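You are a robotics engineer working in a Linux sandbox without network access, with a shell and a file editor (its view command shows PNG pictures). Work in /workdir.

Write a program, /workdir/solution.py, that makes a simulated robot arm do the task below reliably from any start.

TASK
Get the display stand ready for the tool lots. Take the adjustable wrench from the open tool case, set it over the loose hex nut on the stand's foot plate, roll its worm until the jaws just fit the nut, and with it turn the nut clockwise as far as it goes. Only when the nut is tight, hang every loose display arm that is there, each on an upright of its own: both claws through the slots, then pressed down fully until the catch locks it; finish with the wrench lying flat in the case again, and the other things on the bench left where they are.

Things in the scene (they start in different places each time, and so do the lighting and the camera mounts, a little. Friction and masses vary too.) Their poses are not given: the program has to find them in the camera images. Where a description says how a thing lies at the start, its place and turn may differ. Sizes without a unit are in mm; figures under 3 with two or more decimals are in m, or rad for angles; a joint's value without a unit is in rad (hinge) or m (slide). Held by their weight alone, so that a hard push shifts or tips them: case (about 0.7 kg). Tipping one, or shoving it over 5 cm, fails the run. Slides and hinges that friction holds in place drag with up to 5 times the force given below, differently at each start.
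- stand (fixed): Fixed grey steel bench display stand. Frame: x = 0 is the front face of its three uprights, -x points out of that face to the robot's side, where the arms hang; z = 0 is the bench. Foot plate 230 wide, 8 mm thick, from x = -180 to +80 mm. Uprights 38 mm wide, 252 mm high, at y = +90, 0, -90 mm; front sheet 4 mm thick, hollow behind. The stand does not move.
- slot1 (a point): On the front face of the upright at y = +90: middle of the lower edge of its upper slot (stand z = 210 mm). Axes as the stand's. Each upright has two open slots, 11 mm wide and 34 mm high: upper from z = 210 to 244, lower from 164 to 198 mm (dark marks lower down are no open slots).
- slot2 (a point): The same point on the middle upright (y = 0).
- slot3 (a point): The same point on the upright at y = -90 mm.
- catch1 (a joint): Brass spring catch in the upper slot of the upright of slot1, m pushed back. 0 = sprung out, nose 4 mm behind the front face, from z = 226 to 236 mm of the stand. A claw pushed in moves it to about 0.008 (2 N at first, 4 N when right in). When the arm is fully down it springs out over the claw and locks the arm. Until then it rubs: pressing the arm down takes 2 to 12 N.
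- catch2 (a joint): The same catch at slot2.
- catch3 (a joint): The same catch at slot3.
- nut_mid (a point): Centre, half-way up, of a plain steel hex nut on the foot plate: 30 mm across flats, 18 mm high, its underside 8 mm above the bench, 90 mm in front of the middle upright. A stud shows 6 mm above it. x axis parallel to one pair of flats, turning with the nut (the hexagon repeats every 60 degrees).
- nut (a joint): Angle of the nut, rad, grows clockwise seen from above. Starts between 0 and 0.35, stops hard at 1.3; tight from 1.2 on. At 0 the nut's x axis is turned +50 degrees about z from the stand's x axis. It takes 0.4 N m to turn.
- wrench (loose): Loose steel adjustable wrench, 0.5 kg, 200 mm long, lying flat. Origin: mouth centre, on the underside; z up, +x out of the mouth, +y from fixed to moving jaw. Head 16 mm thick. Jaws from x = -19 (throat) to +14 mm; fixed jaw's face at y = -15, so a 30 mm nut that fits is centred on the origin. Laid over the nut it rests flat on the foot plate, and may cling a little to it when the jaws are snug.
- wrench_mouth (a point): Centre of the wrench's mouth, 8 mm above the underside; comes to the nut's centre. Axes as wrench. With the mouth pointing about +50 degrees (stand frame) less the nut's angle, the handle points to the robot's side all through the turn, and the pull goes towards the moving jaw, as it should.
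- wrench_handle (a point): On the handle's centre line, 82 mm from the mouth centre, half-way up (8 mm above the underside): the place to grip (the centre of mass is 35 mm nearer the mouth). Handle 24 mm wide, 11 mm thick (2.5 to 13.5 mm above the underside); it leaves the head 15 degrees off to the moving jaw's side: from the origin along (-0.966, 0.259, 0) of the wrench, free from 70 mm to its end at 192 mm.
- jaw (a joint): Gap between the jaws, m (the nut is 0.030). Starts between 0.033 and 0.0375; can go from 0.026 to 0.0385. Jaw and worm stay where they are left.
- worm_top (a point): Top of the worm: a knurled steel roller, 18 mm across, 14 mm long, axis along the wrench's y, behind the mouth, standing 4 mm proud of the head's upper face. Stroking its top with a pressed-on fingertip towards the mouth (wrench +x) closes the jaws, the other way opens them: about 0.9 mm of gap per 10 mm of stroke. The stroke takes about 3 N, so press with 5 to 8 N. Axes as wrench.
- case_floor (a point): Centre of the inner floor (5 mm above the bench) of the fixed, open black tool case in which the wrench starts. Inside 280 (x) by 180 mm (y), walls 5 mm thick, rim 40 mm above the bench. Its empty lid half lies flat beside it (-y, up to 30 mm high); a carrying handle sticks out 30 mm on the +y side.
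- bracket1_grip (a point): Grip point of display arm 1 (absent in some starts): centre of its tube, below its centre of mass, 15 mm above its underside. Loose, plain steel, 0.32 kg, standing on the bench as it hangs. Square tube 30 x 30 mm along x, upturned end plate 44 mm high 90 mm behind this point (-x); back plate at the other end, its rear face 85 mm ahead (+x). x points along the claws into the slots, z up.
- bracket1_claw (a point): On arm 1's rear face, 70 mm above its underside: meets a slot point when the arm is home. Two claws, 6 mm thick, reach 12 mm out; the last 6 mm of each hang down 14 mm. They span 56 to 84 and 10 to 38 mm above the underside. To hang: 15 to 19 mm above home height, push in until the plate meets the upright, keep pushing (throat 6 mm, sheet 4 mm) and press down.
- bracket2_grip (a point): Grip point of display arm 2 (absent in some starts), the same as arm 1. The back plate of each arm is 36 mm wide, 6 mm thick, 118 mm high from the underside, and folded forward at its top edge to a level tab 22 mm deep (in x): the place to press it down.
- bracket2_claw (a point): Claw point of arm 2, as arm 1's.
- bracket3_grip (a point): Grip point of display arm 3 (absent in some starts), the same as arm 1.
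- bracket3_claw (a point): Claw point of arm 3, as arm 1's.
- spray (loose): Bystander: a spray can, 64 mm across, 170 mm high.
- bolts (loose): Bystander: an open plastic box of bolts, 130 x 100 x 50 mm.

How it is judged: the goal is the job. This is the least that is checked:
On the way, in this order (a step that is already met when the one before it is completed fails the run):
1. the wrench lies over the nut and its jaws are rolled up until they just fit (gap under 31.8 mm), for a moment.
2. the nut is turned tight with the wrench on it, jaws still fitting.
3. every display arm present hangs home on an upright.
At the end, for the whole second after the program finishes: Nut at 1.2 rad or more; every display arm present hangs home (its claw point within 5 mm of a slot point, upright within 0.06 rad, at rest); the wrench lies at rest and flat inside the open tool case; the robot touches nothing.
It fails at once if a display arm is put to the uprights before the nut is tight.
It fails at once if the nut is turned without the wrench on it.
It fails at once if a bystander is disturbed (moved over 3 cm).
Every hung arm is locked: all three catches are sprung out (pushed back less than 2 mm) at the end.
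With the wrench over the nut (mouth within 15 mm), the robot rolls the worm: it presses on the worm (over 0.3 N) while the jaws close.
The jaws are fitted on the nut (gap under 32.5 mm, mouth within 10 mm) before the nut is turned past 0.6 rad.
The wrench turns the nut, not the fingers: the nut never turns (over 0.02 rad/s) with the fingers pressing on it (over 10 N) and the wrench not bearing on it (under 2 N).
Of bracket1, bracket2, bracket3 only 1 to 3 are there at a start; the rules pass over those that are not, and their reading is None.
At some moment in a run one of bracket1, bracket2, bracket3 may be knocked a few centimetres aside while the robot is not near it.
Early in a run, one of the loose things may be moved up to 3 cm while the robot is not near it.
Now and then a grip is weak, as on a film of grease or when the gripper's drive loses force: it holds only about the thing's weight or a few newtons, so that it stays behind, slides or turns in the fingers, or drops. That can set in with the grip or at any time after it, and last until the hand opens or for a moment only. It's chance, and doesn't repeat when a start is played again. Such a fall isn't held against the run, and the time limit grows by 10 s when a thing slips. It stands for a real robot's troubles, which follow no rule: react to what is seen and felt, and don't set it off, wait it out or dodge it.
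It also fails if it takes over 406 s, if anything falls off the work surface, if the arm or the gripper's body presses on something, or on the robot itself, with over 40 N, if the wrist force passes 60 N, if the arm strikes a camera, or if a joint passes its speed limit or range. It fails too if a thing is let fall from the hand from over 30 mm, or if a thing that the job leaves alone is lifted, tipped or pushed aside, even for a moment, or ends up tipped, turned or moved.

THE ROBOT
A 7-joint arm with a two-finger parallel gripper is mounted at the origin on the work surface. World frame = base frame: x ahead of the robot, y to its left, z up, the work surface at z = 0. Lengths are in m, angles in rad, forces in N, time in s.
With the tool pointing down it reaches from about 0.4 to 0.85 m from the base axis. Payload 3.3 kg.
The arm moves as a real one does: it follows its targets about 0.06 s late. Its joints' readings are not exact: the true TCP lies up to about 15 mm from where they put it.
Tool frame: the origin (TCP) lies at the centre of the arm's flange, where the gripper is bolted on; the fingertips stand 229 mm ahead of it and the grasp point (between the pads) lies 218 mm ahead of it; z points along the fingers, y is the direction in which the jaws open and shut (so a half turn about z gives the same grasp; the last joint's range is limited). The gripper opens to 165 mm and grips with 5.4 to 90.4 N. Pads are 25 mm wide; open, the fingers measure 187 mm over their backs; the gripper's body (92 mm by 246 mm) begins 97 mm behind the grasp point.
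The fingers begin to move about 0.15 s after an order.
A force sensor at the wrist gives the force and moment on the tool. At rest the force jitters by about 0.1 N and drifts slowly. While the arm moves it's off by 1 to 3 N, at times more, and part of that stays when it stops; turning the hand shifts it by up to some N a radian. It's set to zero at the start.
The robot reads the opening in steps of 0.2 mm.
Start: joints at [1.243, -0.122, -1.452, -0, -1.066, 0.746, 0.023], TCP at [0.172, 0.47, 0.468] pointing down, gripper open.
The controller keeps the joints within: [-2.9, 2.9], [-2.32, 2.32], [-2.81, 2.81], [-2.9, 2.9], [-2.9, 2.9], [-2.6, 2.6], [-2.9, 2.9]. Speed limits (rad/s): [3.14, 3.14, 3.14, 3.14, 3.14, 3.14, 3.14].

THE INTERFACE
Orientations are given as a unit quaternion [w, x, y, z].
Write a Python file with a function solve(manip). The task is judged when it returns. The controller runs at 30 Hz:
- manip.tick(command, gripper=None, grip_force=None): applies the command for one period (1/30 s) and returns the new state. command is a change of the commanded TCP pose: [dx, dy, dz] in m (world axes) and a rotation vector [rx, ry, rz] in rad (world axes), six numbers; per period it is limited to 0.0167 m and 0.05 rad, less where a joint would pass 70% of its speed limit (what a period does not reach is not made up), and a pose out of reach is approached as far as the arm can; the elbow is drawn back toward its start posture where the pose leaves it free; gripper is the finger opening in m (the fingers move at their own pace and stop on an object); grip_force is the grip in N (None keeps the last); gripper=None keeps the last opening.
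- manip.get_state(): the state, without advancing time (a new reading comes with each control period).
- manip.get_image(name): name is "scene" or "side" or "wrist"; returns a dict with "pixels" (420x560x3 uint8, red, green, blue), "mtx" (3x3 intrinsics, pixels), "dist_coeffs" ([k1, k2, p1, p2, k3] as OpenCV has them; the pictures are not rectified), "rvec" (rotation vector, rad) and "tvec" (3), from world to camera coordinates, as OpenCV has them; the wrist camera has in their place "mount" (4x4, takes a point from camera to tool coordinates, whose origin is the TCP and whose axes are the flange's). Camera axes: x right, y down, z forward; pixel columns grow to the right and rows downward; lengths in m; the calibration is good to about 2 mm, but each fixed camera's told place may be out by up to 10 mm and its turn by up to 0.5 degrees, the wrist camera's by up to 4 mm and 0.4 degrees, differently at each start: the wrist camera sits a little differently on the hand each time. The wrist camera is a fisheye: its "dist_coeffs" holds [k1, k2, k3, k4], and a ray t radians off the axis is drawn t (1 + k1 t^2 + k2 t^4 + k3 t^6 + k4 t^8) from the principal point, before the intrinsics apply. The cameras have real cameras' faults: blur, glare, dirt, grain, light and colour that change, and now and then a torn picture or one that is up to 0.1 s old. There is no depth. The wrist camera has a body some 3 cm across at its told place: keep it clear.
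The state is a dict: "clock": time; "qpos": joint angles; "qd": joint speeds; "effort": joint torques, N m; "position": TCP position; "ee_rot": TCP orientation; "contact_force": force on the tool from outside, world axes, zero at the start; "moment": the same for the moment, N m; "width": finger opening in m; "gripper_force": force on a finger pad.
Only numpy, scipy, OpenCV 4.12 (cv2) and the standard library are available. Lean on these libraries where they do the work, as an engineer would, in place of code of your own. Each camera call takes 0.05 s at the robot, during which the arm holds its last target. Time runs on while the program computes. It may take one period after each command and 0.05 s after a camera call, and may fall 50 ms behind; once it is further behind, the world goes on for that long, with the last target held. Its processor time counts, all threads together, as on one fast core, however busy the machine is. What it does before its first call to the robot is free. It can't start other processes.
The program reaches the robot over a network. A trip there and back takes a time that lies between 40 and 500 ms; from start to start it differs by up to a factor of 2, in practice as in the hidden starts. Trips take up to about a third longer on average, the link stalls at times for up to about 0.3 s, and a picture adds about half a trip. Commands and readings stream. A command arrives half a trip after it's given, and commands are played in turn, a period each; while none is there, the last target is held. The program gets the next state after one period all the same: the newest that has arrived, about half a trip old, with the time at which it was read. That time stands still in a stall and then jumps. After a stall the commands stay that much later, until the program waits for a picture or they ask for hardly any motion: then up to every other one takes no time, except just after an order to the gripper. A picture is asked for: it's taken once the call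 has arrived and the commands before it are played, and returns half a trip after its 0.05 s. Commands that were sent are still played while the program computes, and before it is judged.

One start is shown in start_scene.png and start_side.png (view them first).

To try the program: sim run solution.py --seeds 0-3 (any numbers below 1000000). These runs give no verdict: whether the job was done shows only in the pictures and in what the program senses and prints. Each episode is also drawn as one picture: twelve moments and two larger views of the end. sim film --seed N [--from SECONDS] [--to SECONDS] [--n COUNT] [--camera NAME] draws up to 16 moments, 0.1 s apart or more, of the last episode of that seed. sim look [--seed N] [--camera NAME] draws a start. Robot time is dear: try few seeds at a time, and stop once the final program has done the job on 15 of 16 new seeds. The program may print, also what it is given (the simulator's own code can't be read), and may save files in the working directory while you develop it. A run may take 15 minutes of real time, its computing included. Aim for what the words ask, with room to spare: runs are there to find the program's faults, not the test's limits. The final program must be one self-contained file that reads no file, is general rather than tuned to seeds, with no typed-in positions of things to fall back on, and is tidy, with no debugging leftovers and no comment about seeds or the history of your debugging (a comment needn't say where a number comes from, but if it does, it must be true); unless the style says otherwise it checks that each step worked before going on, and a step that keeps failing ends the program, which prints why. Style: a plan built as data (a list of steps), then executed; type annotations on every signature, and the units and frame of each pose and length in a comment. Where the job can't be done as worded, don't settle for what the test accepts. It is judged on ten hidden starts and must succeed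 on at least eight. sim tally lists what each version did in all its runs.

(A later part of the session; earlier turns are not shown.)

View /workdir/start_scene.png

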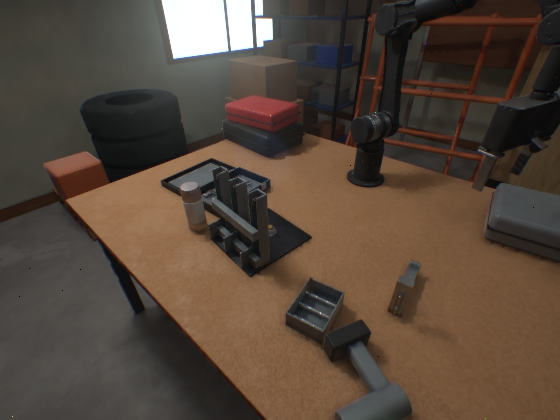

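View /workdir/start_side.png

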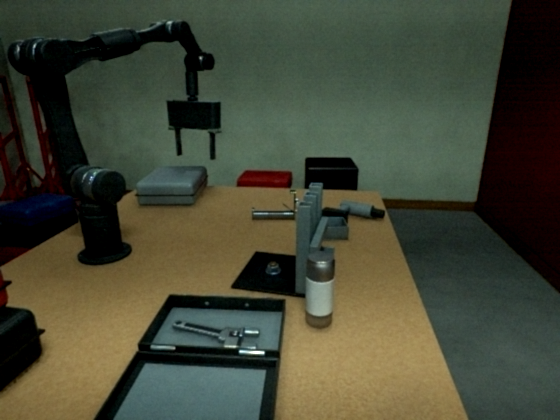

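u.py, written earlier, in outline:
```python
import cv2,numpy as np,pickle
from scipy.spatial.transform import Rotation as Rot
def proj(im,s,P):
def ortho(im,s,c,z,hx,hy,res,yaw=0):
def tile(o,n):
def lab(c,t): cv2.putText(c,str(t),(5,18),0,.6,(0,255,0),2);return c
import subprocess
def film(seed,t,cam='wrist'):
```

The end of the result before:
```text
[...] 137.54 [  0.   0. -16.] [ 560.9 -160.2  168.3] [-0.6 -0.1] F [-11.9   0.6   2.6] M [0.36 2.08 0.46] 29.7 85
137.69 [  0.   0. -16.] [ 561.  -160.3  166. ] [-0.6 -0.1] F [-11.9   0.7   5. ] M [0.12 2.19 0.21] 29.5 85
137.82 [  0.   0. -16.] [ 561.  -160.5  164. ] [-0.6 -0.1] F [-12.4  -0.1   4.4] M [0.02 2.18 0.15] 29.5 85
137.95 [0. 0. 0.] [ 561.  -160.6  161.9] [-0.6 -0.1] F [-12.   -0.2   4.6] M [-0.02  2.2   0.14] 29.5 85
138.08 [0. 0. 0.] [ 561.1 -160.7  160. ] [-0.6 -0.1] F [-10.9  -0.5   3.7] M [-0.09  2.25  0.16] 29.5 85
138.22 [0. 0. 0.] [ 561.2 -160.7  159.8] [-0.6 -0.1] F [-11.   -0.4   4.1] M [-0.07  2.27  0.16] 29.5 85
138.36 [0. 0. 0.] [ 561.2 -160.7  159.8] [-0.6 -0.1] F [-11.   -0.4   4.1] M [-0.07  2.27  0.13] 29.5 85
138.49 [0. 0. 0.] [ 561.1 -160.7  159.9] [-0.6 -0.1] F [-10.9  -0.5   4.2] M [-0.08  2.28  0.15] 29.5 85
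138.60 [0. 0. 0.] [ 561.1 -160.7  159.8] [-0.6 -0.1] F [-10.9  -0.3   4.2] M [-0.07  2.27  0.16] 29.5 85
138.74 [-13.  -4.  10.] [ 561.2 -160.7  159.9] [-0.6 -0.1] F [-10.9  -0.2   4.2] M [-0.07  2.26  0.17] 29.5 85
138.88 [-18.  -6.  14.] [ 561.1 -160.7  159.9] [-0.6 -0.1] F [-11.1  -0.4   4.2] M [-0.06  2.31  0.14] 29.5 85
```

```bash
cd /workdir && cat > hk.py <<'E'
import sys,glob
from u import *
for f in sys.argv[1:]:
    ims,log=pickle.load(open(f,'rb'))
    S=[l[2] for l in log]
    R=Rot.from_quat([s['ee_rot'] for s in S],scalar_first=True).as_matrix();tip=np.array([s['position'] for s in S])+R[:,:,2]*.229
    C=np.array([l[0] for l in log]);F=np.array([s['contact_force'] for s in S]);M=np.array([s['moment'] for s in S]);W=np.array([s['width'] for s in S]);T=np.array([s['clock'] for s in S])
    dn=(C[:,2]<-4e-4)&(np.abs(C[:,:2]).sum(1)<1e-5)&(tip[:,2]>.13)&(abs(W-.0297)<.002)&(F[:,0]<-6)
    last=-99
    for i in np.flatnonzero(dn):
        if T[i]-last<6: continue
        last=T[i];x=-R[i,:,0];y=np.cross([0,0,1],x)
        z0=np.median(F[i-75:i-45,2]);d=(tip[i,2]-tip[i:i+70,2])*1e3
        o=''
        for a in (0,1.5,3,5,9,13):
            j=i+np.argmax(d>=a);o+=f" |{a}: {-F[j]@x:4.1f} {F[j]@y:4.1f} {F[j,2]-z0:4.1f}"
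        print(f[2:-4].ljust(5),f'{T[i]:5.0f} w{W[i]*1e3:.1f}>{W[i+55]*1e3:.1f}',o,f'end {d.max():.1f}')
E
python3 hk.py d/r*.pkl
```

```text
r108    176 w29.5>29.5  |0: 15.0 -0.2  6.3 |1.5: 12.8 -0.3  8.2 |3: 12.7 -0.4  8.1 |5: 12.1 -1.1  7.2 |9: 12.1 -0.8  7.6 |13: 12.3 -0.6  6.9 end 16.2
r108    206 w29.5>29.5  |0: 13.5  0.8  4.5 |1.5: 12.3 -0.5  7.7 |3: 12.6 -0.4  7.4 |5: 12.3  0.1  7.6 |9: 12.2 -0.5  6.7 |13: 12.5 -0.6  7.2 end 15.8
r108    236 w29.5>29.5  |0: 14.5 -0.9  3.4 |1.5: 12.8  0.1  7.8 |3: 12.5 -0.5  8.0 |5: 12.9 -0.5  7.6 |9: 13.2 -0.6  7.8 |13: 13.0 -0.4  7.3 end 15.4
r111    164 w29.5>29.5  |0: 11.7  0.6  4.9 |1.5: 12.0  0.2  5.9 |3: 11.8 -0.0  5.6 |5: 12.7 -0.2  6.1 |9: 12.0 -0.5  5.3 |13: 12.1 -0.1  6.0 end 16.8
r111    192 w29.5>29.5  |0: 15.5 -1.4  5.0 |1.5: 12.0  0.7  5.6 |3: 12.5 -0.0  6.2 |5: 12.0  1.0  6.0 |9: 12.3  1.0  5.6 |13: 12.0  0.4  6.1 end 16.2
r2      213 w30.0>30.0  |0:  6.1  0.2 -1.6 |1.5:  6.6  0.1  3.0 |3:  6.9  0.0  3.6 |5: 12.8  0.7 18.0 |9:  6.1  0.2 -1.6 |13:  6.1  0.2 -1.6 end 5.7
r2      246 w29.7>29.7  |0: 12.8  0.2  4.4 |1.5: 12.0  1.5  6.6 |3: 12.0  1.0  6.3 |5: 11.9  1.4  6.3 |9: 12.2  0.2  6.1 |13: 12.0  0.3  6.6 end 16.3
r20     175 w29.7>29.7  |0: 12.8 -1.2  5.6 |1.5: 12.0 -0.5  6.8 |3: 11.6 -0.4  6.7 |5: 11.9 -0.4  5.8 |9: 11.8 -0.2  6.7 |13: 11.9 -0.3  7.4 end 17.0
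r20     205 w29.7>29.7  |0: 13.8  0.5  4.6 |1.5: 11.7 -0.4  7.6 |3: 12.6 -0.5  7.3 |5: 12.4 -1.0  7.1 |9: 12.3 -1.0  7.3 |13: 11.8 -1.0  7.8 end 16.3
r20     233 w29.7>29.7  |0: 13.8  0.7  5.7 |1.5: 12.3 -0.2  6.5 |3: 12.1 -0.1  7.0 |5: 12.1 -0.1  7.0 |9: 12.0 -0.4  7.5 |13: 11.9  0.1  7.9 end 16.8
r21     208 w29.5>29.5  |0: 11.2 -0.1  4.9 |1.5: 11.9  0.1  7.6 |3: 12.1 -0.3  7.3 |5: 12.2 -0.1  7.5 |9: 12.0 -0.5  7.2 |13: 11.9 -0.7  7.4 end 16.1
r21     236 w29.5>29.5  |0: 11.2 -0.2  2.9 |1.5: 12.7 -0.1  7.7 |3: 13.0  0.3  8.4 |5: 12.8 -0.3  7.9 |9: 12.2 -0.9  7.8 |13: 12.5 -0.6  8.7 end 15.5
r210    146 w29.5>29.5  |0: 13.1 -0.1  5.7 |1.5: 12.3 -0.3  6.6 |3: 12.3  0.0  7.7 |5: 12.5 -0.2  7.5 |9: 12.4 -0.2  7.5 |13: 12.9 -0.7  7.4 end 16.4
r210    208 w29.7>29.5  |0: 14.1  0.3  5.3 |1.5: 12.2  0.7  6.8 |3: 12.2 -1.0  6.5 |5: 11.7 -0.2  6.2 |9: 11.7  0.3  7.2 |13: 11.9  0.4  7.0 end 16.0
r210    239 w29.7>29.7  |0: 14.9  2.2  6.1 |1.5: 12.3  1.3  6.3 |3: 12.0  0.2  5.8 |5: 12.6  0.4  6.2 |9: 11.9 -0.2  5.9 |13: 12.1  0.1  6.1 end 17.1
r22     199 w29.7>29.7  |0: 14.5  0.6  6.1 |1.5: 13.3  0.5  8.4 |3: 13.0  0.0  8.7 |5: 13.0 -0.1  8.6 |9: 13.3 -0.4  8.4 |13: 13.2 -0.1  8.5 end 16.7
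r22     226 w29.7>29.7  |0: 12.2  0.3  4.9 |1.5: 12.7  0.6  8.2 |3: 13.5  0.4  7.8 |5: 13.4  0.5  7.5 |9: 13.7  0.5  8.2 |13: 13.0 -0.3  7.7 end 16.6
r22     252 w29.7>29.7  |0: 13.2 -1.2  4.4 |1.5: 12.9 -0.4  8.5 |3: 13.2  0.1  8.9 |5: 12.9  0.1  8.4 |9: 12.9  0.3  8.1 |13: 13.1  0.2  8.2 end 16.0
r23     169 w29.7>29.7  |0: 11.4 -0.7  4.1 |1.5: 12.6  0.1  8.1 |3: 13.2  0.3  8.7 |5: 13.8  0.1  8.8 |9: 13.4  0.6  9.1 |13: 13.3 -0.3  8.8 end 16.4
r303    144 w29.5>29.5  |0: 14.9  1.2  5.8 |1.5: 12.9  0.5  7.6 |3: 12.7  0.4  6.8 |5: 12.0 -0.3  7.3 |9: 12.6  0.1  7.1 |13: 12.3 -0.0  7.3 end 16.6
r404    137 w29.7>29.5  |0: 11.0  0.7  3.4 |1.5: 12.8  0.9  7.4 |3: 12.3  0.6  7.2 |5: 11.9  0.8  7.5 |9: 12.1  0.8  7.6 |13: 12.5 -0.5  8.3 end 16.1
r404    164 w29.5>29.5  |0: 11.1  0.8  3.7 |1.5: 13.4  0.6  7.0 |3: 12.5  0.5  7.6 |5: 12.8  0.5  7.8 |9: 13.3  0.1  8.3 |13: 13.5 -0.4  7.9 end 16.3
r404    193 w29.7>29.5  |0: 10.6  2.8  2.4 |1.5: 12.7  2.4  7.3 |3: 13.7  5.4 12.0 |5: 14.9  4.8 11.7 |9: 15.2  5.3 13.5 |13: 16.1  5.9 16.8 end 13.3
r5      179 w29.7>29.7  |0: 14.6  0.6  5.0 |1.5: 12.9  1.3  8.3 |3: 12.9  1.3  7.6 |5: 12.9  0.6  8.1 |9: 12.8  0.7  8.4 |13: 12.7  0.0  8.3 end 16.3
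r5      206 w29.7>29.7  |0: 14.2 -1.5  6.3 |1.5: 12.0 -0.4  8.2 |3: 12.4 -0.5  8.0 |5: 12.2 -1.2  8.2 |9: 12.4 -1.7  8.6 |13: 13.0 -1.3  8.7 end 16.4
r5      234 w29.7>29.7  |0: 14.4  0.7  4.5 |1.5: 12.7 -0.4  8.6 |3: 12.5 -0.3  8.5 |5: 12.6 -0.1  8.5 |9: 12.6 -0.4  8.1 |13: 12.3 -0.9  8.7 end 16.0
r6      251 w30.0>30.0  |0:  6.3  0.3 -1.0 |1.5:  4.9  0.1 -0.0 |3:  6.3  0.6  3.2 |5:  7.4  0.3  5.5 |9:  6.3  0.3 -1.0 |13:  6.3  0.3 -1.0 end 7.4
r6      289 w29.7>29.7  |0: 13.1  0.1  4.2 |1.5: 12.8 -0.6  8.0 |3: 12.8  0.2  7.4 |5: 12.3 -0.3  7.4 |9: 13.0 -0.4  7.9 |13: 13.0 -0.2  8.0 end 16.4
r9      140 w29.7>29.7  |0: 13.6  0.4  5.5 |1.5: 12.8  0.8  8.0 |3: 13.3  0.4  7.6 |5: 13.3  0.4  8.2 |9: 12.6  0.1  8.1 |13: 13.4  0.4  8.0 end 16.4
```

```bash
cd /workdir && cat v.py; cat t8.py; grep -A1 -B3 "catch" d/out{111,210,303,21,108}.txt | grep -E "STAND|catch" | cut -c1-120
```

```text
from u import *
import time
for f in ('a_geom','b_models','c_vision'): exec(open(f'src/{f}.py').read().replace('from __future__ import annotations',''))
def tool(s):
    T=np.eye(4);T[:3,:3]=Rot.from_quat(s['ee_rot'],scalar_first=True).as_matrix();T[:3,3]=s['position'];return T
def mk_old(im,s,mount=None,free=False):
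    clear=np.ones((420,560),'f')
    if 'mount' in im:
        cam=tool(s)@(im['mount'] if mount is None else mount)
        if not free:
            cv2.fillPoly(clear,[np.array([(0,260),(150,225),(205,225),(228,208),(240,208),(240,232),(258,232),(258,180),(320,180),(320,232),(330,232),(330,208),(342,208),(365,225),(410,225),(560,260),(560,420),(0,420)])],0)
    else:
        cam=inverse(twist(np.r_[im['tvec'],im['rvec']]))
    return View(im['pixels'].astype('f')/255,im['mtx'],im['dist_coeffs'],'mount' in im,cam,clear)
def draw(v,items,box=(130,20,430,260),k=3):
    c=cv2.resize((v.pixels[box[1]:box[3],box[0]:box[2],::-1]*255).astype('u1'),None,fx=k,fy=k,interpolation=cv2.INTER_CUBIC)
    for model,fr in items:
        vis=unhidden(model,apply(inverse(fr),v.camera[:3,3]),model.solids)
        for uv in v.project(apply(fr,model.points[vis])): cv2.circle(c,tuple(np.clip(((uv-box[:2]+.5)*k-.5)*16,-1e6,1e6).astype(int)),12,(0,0,255),-1,cv2.LINE_AA,4)
    return c
def desc(T): return np.r_[T[:3,3]*1e3,Rot.from_matrix(T[:3,:3]).as_euler('xyz',degrees=True)].round(1)
SEEDS=(2,5,6,9,14,16)
def load(sd): return {(t if n=='wrist' else n):(im,s) for t,n,im,s in pickle.load(open(f'd/s{sd}.pkl','rb'))[0]}

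s0=dict(ee_rot=[1,0,0,0],position=np.zeros(3))
def views(sd):
    D=load(sd);ks=('A','B','C') if sd!=1 else ('br_hi','st_hi','case_hi')
    M=calibrate_mount([mk(D[k][0],s0,free=True) for k in ks]);V={}
    for k,(im,s) in D.items():
        V[k]=mk(im,s,M)
        if 'mount' in im: V[k]=replace(V[k],clear=hand_mask(mk(im,s0,M),s['width']))
    return V,M
from ft import *
def sp(a,b): return (*(np.array(a)*MM),*(np.array(b)*DEG))
for sd in map(int,sys.argv[1:]):
    r=Run(sd);V=[r.view(k)[0] for k in range(3)];fa=np.arange(-60,61,2)*DEG
    def rank(m,G,d):
        F=[fit([min(V,key=lambda v:apart(v.camera,g.frame))],m,g.frame,d,(7,5,4,3,2.5)) for g in G]
        print(sd,[(round(g.support,2),round(f.support,2),*desc(f.frame)[:2].round().astype(int).tolist()) for g,f in zip(G,F)][:5]);return F[0]
    s=rank(STAND,search(V,FOOT_PLATE,np.array([.65,0,0]),(.25,.5),fa,.005,6),sp((10,10,8),(.3,.3,3)))
    rank(CASE,search(V,CASE,np.array([.55,0,s.frame[2,3]]),(.3,.6),fa,.006,5),sp((15,15,2),(.2,.2,3)))
d/out111.txt-             fit STAND 0.39 moved [1.7, -1.6, -1.6, -0.5, -0.7, 0.2]
d/out111.txt:             catch 163.9 2.24 way 18.6
d/out111.txt-             fit STAND 0.38 moved [0.1, 0.1, -1.1, -0.2, -0.3, 0.8]
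d/out111.txt:             catch 191.7 2.33 way 21.2
d/out210.txt-             fit STAND 0.52 moved [-0.4, 0.9, 0.2, -0.2, -0.5, 0.0]
d/out210.txt:             catch 145.7 2.23 way 29.2
d/out210.txt-             fit STAND 0.45 moved [-0.8, 2.4, 0.4, -0.0, -0.3, -0.2]
d/out210.txt:             catch 207.3 2.31 way 26.0
d/out210.txt-             fit STAND 0.4 moved [-1.3, 2.5, 1.1, -0.3, -0.1, -0.4]
d/out210.txt:             catch 238.6 2.27 way 28.2
d/out303.txt-             fit STAND 0.46 moved [-1.0, 2.3, -0.5, -0.3, -0.2, 0.4]
d/out303.txt:             catch 143.7 2.27 way 24.1
d/out21.txt-             fit STAND 0.41 moved [-0.1, -0.0, -0.8, -0.3, -0.7, 0.3]
d/out21.txt:             catch 207.7 2.28 way 31.2
d/out21.txt-             fit STAND 0.39 moved [-1.1, 0.5, -0.2, -0.4, -0.4, 0.3]
d/out21.txt:             catch 235.7 2.29 way 22.9
d/out108.txt-             fit STAND 0.48 moved [-0.8, 0.0, 0.4, -0.3, 0.1, -0.5]
d/out108.txt:             catch 175.1 2.22 way 27.8
d/out108.txt-             fit STAND 0.49 moved [-1.9, 2.1, 0.2, -0.2, -0.4, -0.3]
d/out108.txt:             catch 205.6 2.27 way 31.5
d/out108.txt-             fit STAND 0.32 moved [-3.0, 1.8, 0.5, -0.3, -0.1, 0.7]
d/out108.txt:             catch 235.6 2.45 way 21.0
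```

```bash
cd /workdir && cat ft.py
```

```text
import sys
from v import *
class Pin(View):
    def project(s,P):
        Q=(P-s.camera[:3,3])@s.camera[:3,:3];return Q[...,:2]/Q[...,2:]*s.matrix[0,0]+[299.5,224.5]
    @cached_property
    def light(s): return cv2.GaussianBlur(s.pixels,(0,0),.5)
    @cached_property
    def logs(s): return cv2.GaussianBlur(s.pixels,(0,0),.5)*2
mk2=lambda im:View(im['pixels'].astype('f')/255,im['mtx'],im['dist_coeffs'],im['mount'],np.ones((420,560),'f'))
class Run:
    def __init__(s,sd):
        s.sd=sd;s.ims,s.log=pickle.load(open(f'd/r{sd}.pkl','rb'));s.M=calibrate_mount([mk2(i[1]) for i in s.ims[:3]])
    def state(s,t): return min((l[2] for l in s.log),key=lambda x:abs(x['clock']-t))
    def view(s,k):
        st=s.log[s.ims[k][2]][2];v=mk2(s.ims[k][1])
        return replace(v,camera=tool(st)@s.M,clear=hand_mask(replace(v,camera=s.M),st['width'])),st
    def film(s,t,f=101):
        st=s.state(t);v=Pin(film(s.sd,t)[...,::-1].astype('f')/255,np.diag([f,f,1]),None,s.M,np.ones((450,600),'f'))
        c=v.clear.copy();c[203:]=0
        return replace(v,camera=tool(st)@s.M,clear=c)
def truth(r,t,nut,yaw):
    v=r.film(t);m=WRENCH
    c=search([v],m,nut[:3,3],(.008,.008),yaw+np.arange(-14,15,1)*DEG,.001,1)[0].frame
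    w=fit([v],m,c,[.002,.002,1e-4,1e-4,1e-4,.03],(2,2,1.5)).frame;ys=[]
    xs=np.linspace(-.012,.008,12);Y=np.arange(-45,50,.25)*MM
    P=np.stack(np.broadcast_arrays(xs[:,None],Y[None],.016),-1);p=sample(v.pixels.mean(2),v.project(apply(w,P))).mean(0);d=np.gradient(p)
    def pk(a,b,sg):
        i=(Y>a*MM)&(Y<b*MM);q=np.maximum(sg*d[i]-.5*(sg*d[i]).max(),0);return (q@Y[i]/q.sum())/MM
    return desc(inverse(nut)@w)[[0,1,5]],np.round([pk(-37,-28,1),pk(-19,-12,-1),pk(13,25,1),pk(28,44,-1)],1),v,w
```

```bash
cd /workdir && cat > hs.py <<'E'
from ft import *
def sp(a,b): return (*(np.array(a)*MM),*(np.array(b)*DEG))
def stand_of(r):
    V=[r.view(k)[0] for k in range(3)];fa=np.arange(-60,61,2)*DEG
    g=search(V,FOOT_PLATE,np.array([.65,0,0]),(.25,.5),fa,.005,6)[0]
    s=level(fit([min(V,key=lambda v:apart(v.camera,g.frame))],STAND,g.frame,sp((10,10,8),(.3,.3,3)),(7,5,4,3,2.5)).frame)
    t0=r.log[r.ims[3][2]][2]['clock'];z=min((tool(l[2])@[0,0,.229,1])[2] for l in r.log if t0<l[2]['clock']<t0+6)-.008+.0005
    return at_h(level(fit([r.view(3)[0]],STAND,at_h(s,z),sp((5,5,1),(.3,.3,2))).frame),z)
def at_h(f,z): f=f.copy();f[2,3]=z;return f
def held(r):
    for k in range(4,len(r.ims)):
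        st=r.log[r.ims[k][2]][2]
        if abs(st['width']-.0297)<.002 and st['gripper_force']>60: yield k,st
TIH=np.array([[-1,0,0,0],[0,1,0,0],[0,0,-1,.229],[0,0,0,1.]])
if __name__=='__main__':
  o=[]
  for sd in sys.argv[1:]:
    r=Run(sd);S=stand_of(r)
    for k,st in held(r):
        v=r.view(k)[0];h=inverse(S)@tool(st)@inverse(TIH)
        if h[2,3]<.163: continue
        y=round(h[1,3]/.09)*.09;out=''
        for dy in (0,-4,4):
            f=fit([v],STAND,S@pose((0,dy*MM,0)),sp((4,3,1),(.3,.3,.7)));p=apply(inverse(S)@f.frame,(0,y,.2))
            out+=f' | {f.support:.2f} x{p[0]*1e3:5.1f} y{(p[1]-y)*1e3:5.1f}'
            if sd=='404' and dy>=0: o.append(draw(v,[(STAND,f.frame)],(200,60,400,210),3))
        t=st['clock'];e=r.state(t+5.3);he=inverse(S)@tool(e)@inverse(TIH)
        print(sd,round(t),f'{y:5.2f}',out,f'  end y {(he[1,3]-y)*1e3:.1f}')
  cv2.imwrite('m.png',tile(o,2))
E
python3 hs.py 404 111 210 303 21 108 22 20 5
```

View /workdir/m.png

```text
404 133 -0.09  | 0.31 x -2.4 y  2.9 | 0.26 x -4.6 y -5.2 | 0.31 x -4.1 y  3.3   end y 0.6
404 162  0.00  | 0.35 x -3.2 y  4.1 | 0.27 x  0.4 y -7.2 | 0.35 x -3.4 y  4.2   end y 3.0
404 190  0.09  | 0.29 x -2.6 y  0.6 | 0.31 x -2.7 y -0.9 | 0.31 x -3.2 y  3.2   end y 1.0
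111 161 -0.09  | 0.38 x -0.4 y  0.2 | 0.43 x  4.1 y -1.4 | 0.37 x -0.4 y  0.4   end y -0.8
111 189  0.00  | 0.37 x -1.1 y  0.8 | 0.38 x  3.5 y -0.1 | 0.37 x -0.1 y  1.0   end y -0.3
210 142 -0.09  | 0.51 x -2.0 y  1.5 | 0.46 x  1.3 y  1.1 | 0.52 x -2.0 y  1.5   end y 1.7
210 204  0.00  | 0.45 x -1.9 y  2.6 | 0.45 x -2.1 y  2.5 | 0.46 x -1.5 y  2.6   end y 2.5
210 235  0.09  | 0.40 x -1.1 y  3.5 | 0.40 x -1.1 y  3.4 | 0.39 x -0.9 y  3.5   end y 3.3
303 140 -0.09  | 0.46 x -1.2 y  3.3 | 0.37 x  2.0 y  1.0 | 0.45 x -1.1 y  3.3   end y 2.3
21 204 -0.09  | 0.41 x -2.0 y  1.1 | 0.38 x  2.9 y  0.1 | 0.40 x -1.9 y  1.3   end y 1.0
21 233  0.00  | 0.39 x -2.9 y  1.9 | 0.31 x  0.6 y -3.8 | 0.39 x -2.7 y  2.1   end y 2.5
108 172 -0.09  | 0.48 x -1.1 y  1.0 | 0.48 x -0.4 y  0.9 | 0.54 x -3.8 y  1.4   end y 0.9
108 202  0.00  | 0.48 x -2.4 y  2.8 | 0.47 x -2.3 y  2.6 | 0.50 x -3.0 y  2.9   end y 2.9
108 233  0.09  | 0.32 x -4.4 y  2.7 | 0.26 x -3.8 y -2.6 | 0.31 x -4.4 y  2.8   end y 3.8
22 196 -0.09  | 0.48 x -1.2 y  0.6 | 0.47 x -1.6 y  0.4 | 0.48 x -1.2 y  0.7   end y -0.0
22 222  0.00  | 0.47 x -1.0 y  2.2 | 0.46 x  0.4 y  1.9 | 0.48 x -1.0 y  2.3   end y 2.0
22 249  0.09  | 0.44 x  0.0 y  3.0 | 0.44 x  0.0 y  3.0 | 0.43 x -0.1 y  3.1   end y 3.2
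20 172 -0.09  | 0.45 x -1.2 y  1.6 | 0.46 x  3.0 y  0.2 | 0.45 x -1.1 y  1.6   end y -0.8
20 201  0.00  | 0.45 x -0.4 y  2.0 | 0.39 x  3.0 y  0.1 | 0.45 x -0.4 y  2.0   end y 2.2
20 230  0.09  | 0.45 x -0.6 y  3.9 | 0.28 x -1.3 y -8.6 | 0.45 x -0.7 y  4.1   end y 3.2
5 176 -0.09  | 0.39 x  0.8 y  2.2 | 0.41 x  0.6 y  2.0 | 0.38 x -3.3 y  2.5   end y 0.9
5 203  0.00  | 0.39 x  0.9 y  3.2 | 0.34 x  1.7 y -1.3 | 0.39 x  0.9 y  3.4   end y 4.1
5 230  0.09  | 0.34 x -3.1 y  3.4 | 0.27 x  1.5 y -4.6 | 0.32 x  1.5 y  3.7   end y 3.7
```

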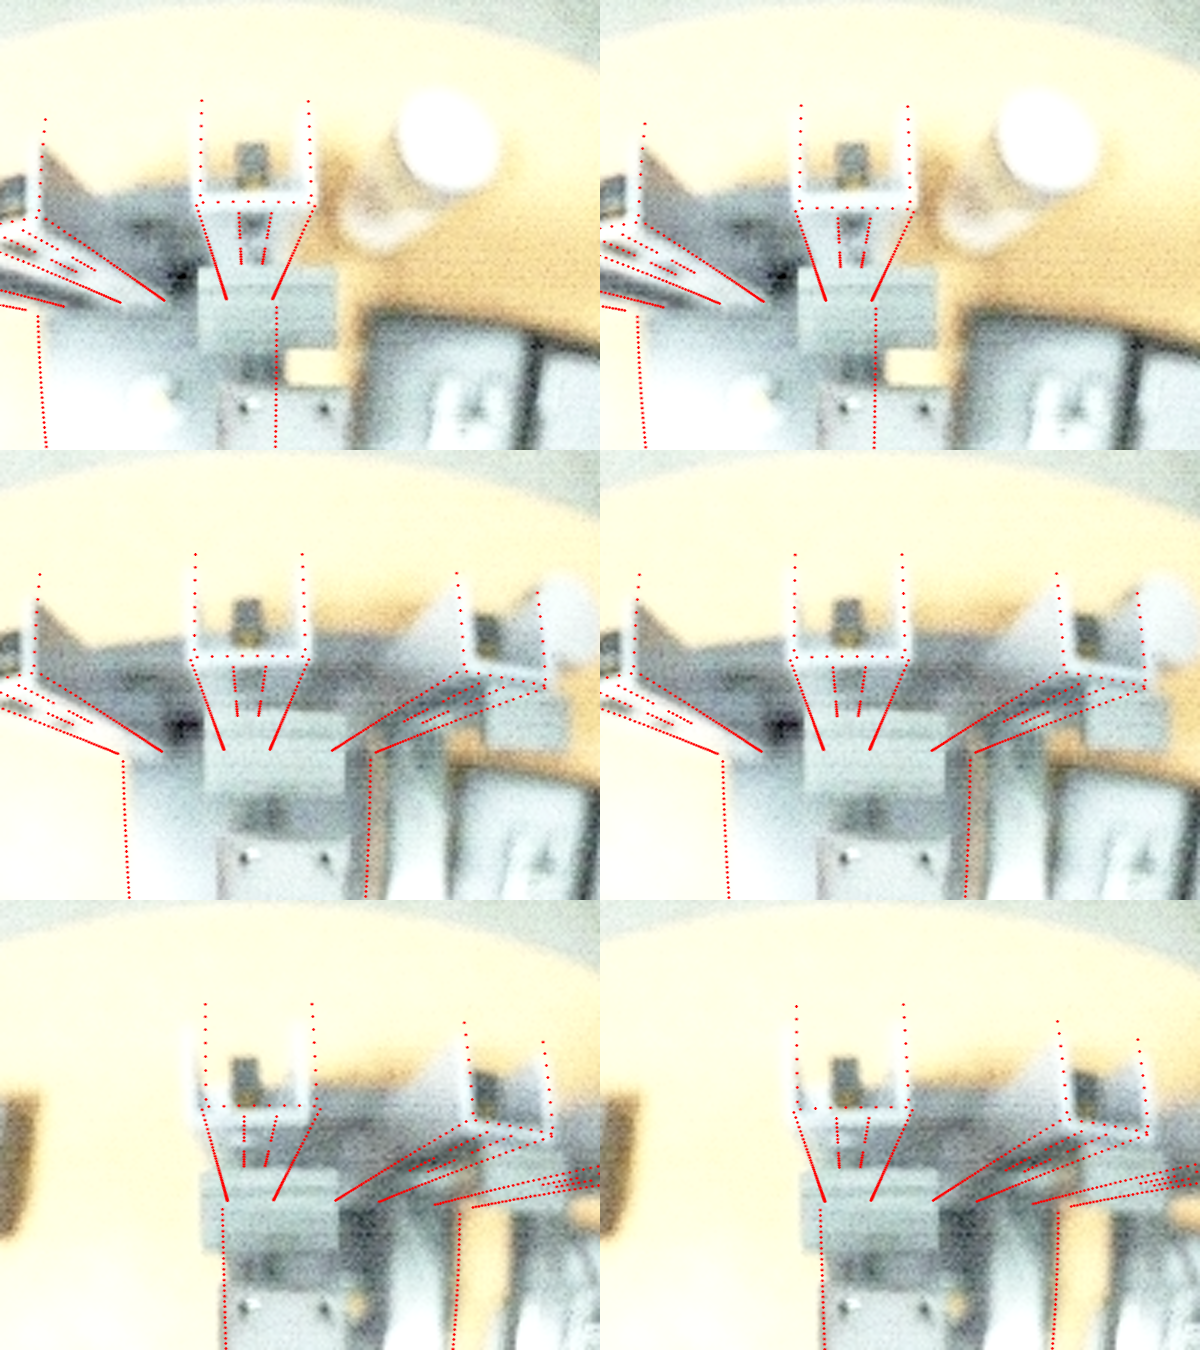

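```bash
cd /workdir && cat > hs2.py <<'E'
from hs import *
o=[]
for sd in sys.argv[1:]:
    r=Run(sd);S=stand_of(r);n=0
    for k,st in held(r):
        v=r.view(k)[0];h=inverse(S)@tool(st)@inverse(TIH)
        if h[2,3]<.163: continue
        y=round(h[1,3]/.09)*.09
        f=fit([v],STAND,S@pose((0,.002,0)),sp((4,3,1),(.3,.3,.7))).frame
        X,Y=np.meshgrid(np.arange(50,-30,-.2),np.arange(35,-35,-.2),indexing='ij')
        P=apply(f,np.dstack([X*MM,Y*MM+y,0*X+.252]));c=(sample(v.pixels,v.project(P))[...,::-1]*255).astype('u1').copy()
        for x in range(-20,50,10): cv2.line(c,(0,(50-x)*5),(14 if x else 30,(50-x)*5),(0,0,255))
        for yy in (-19,-15,-5,0,5,15,19): cv2.line(c,((35-yy)*5,0),((35-yy)*5,50),(0,0,255))
        o.append(lab(c,sd));n+=1
        if n==1: print(sd,apply(inverse(f),v.camera[:3,3])*1e3)
cv2.imwrite('m.png',tile(o,5))
E
python3 hs2.py 404 210 108 22 21 303
```

View /workdir/m.png

```text
404 [-50.4936 -86.6379 380.0145]
210 [-44.7855 -84.2511 381.8435]
108 [-44.1514 -88.1544 384.1728]
22 [-47.7963 -84.351  380.3397]
21 [-49.1302 -87.1157 381.7239]
303 [-51.3423 -86.7121 381.6735]
```

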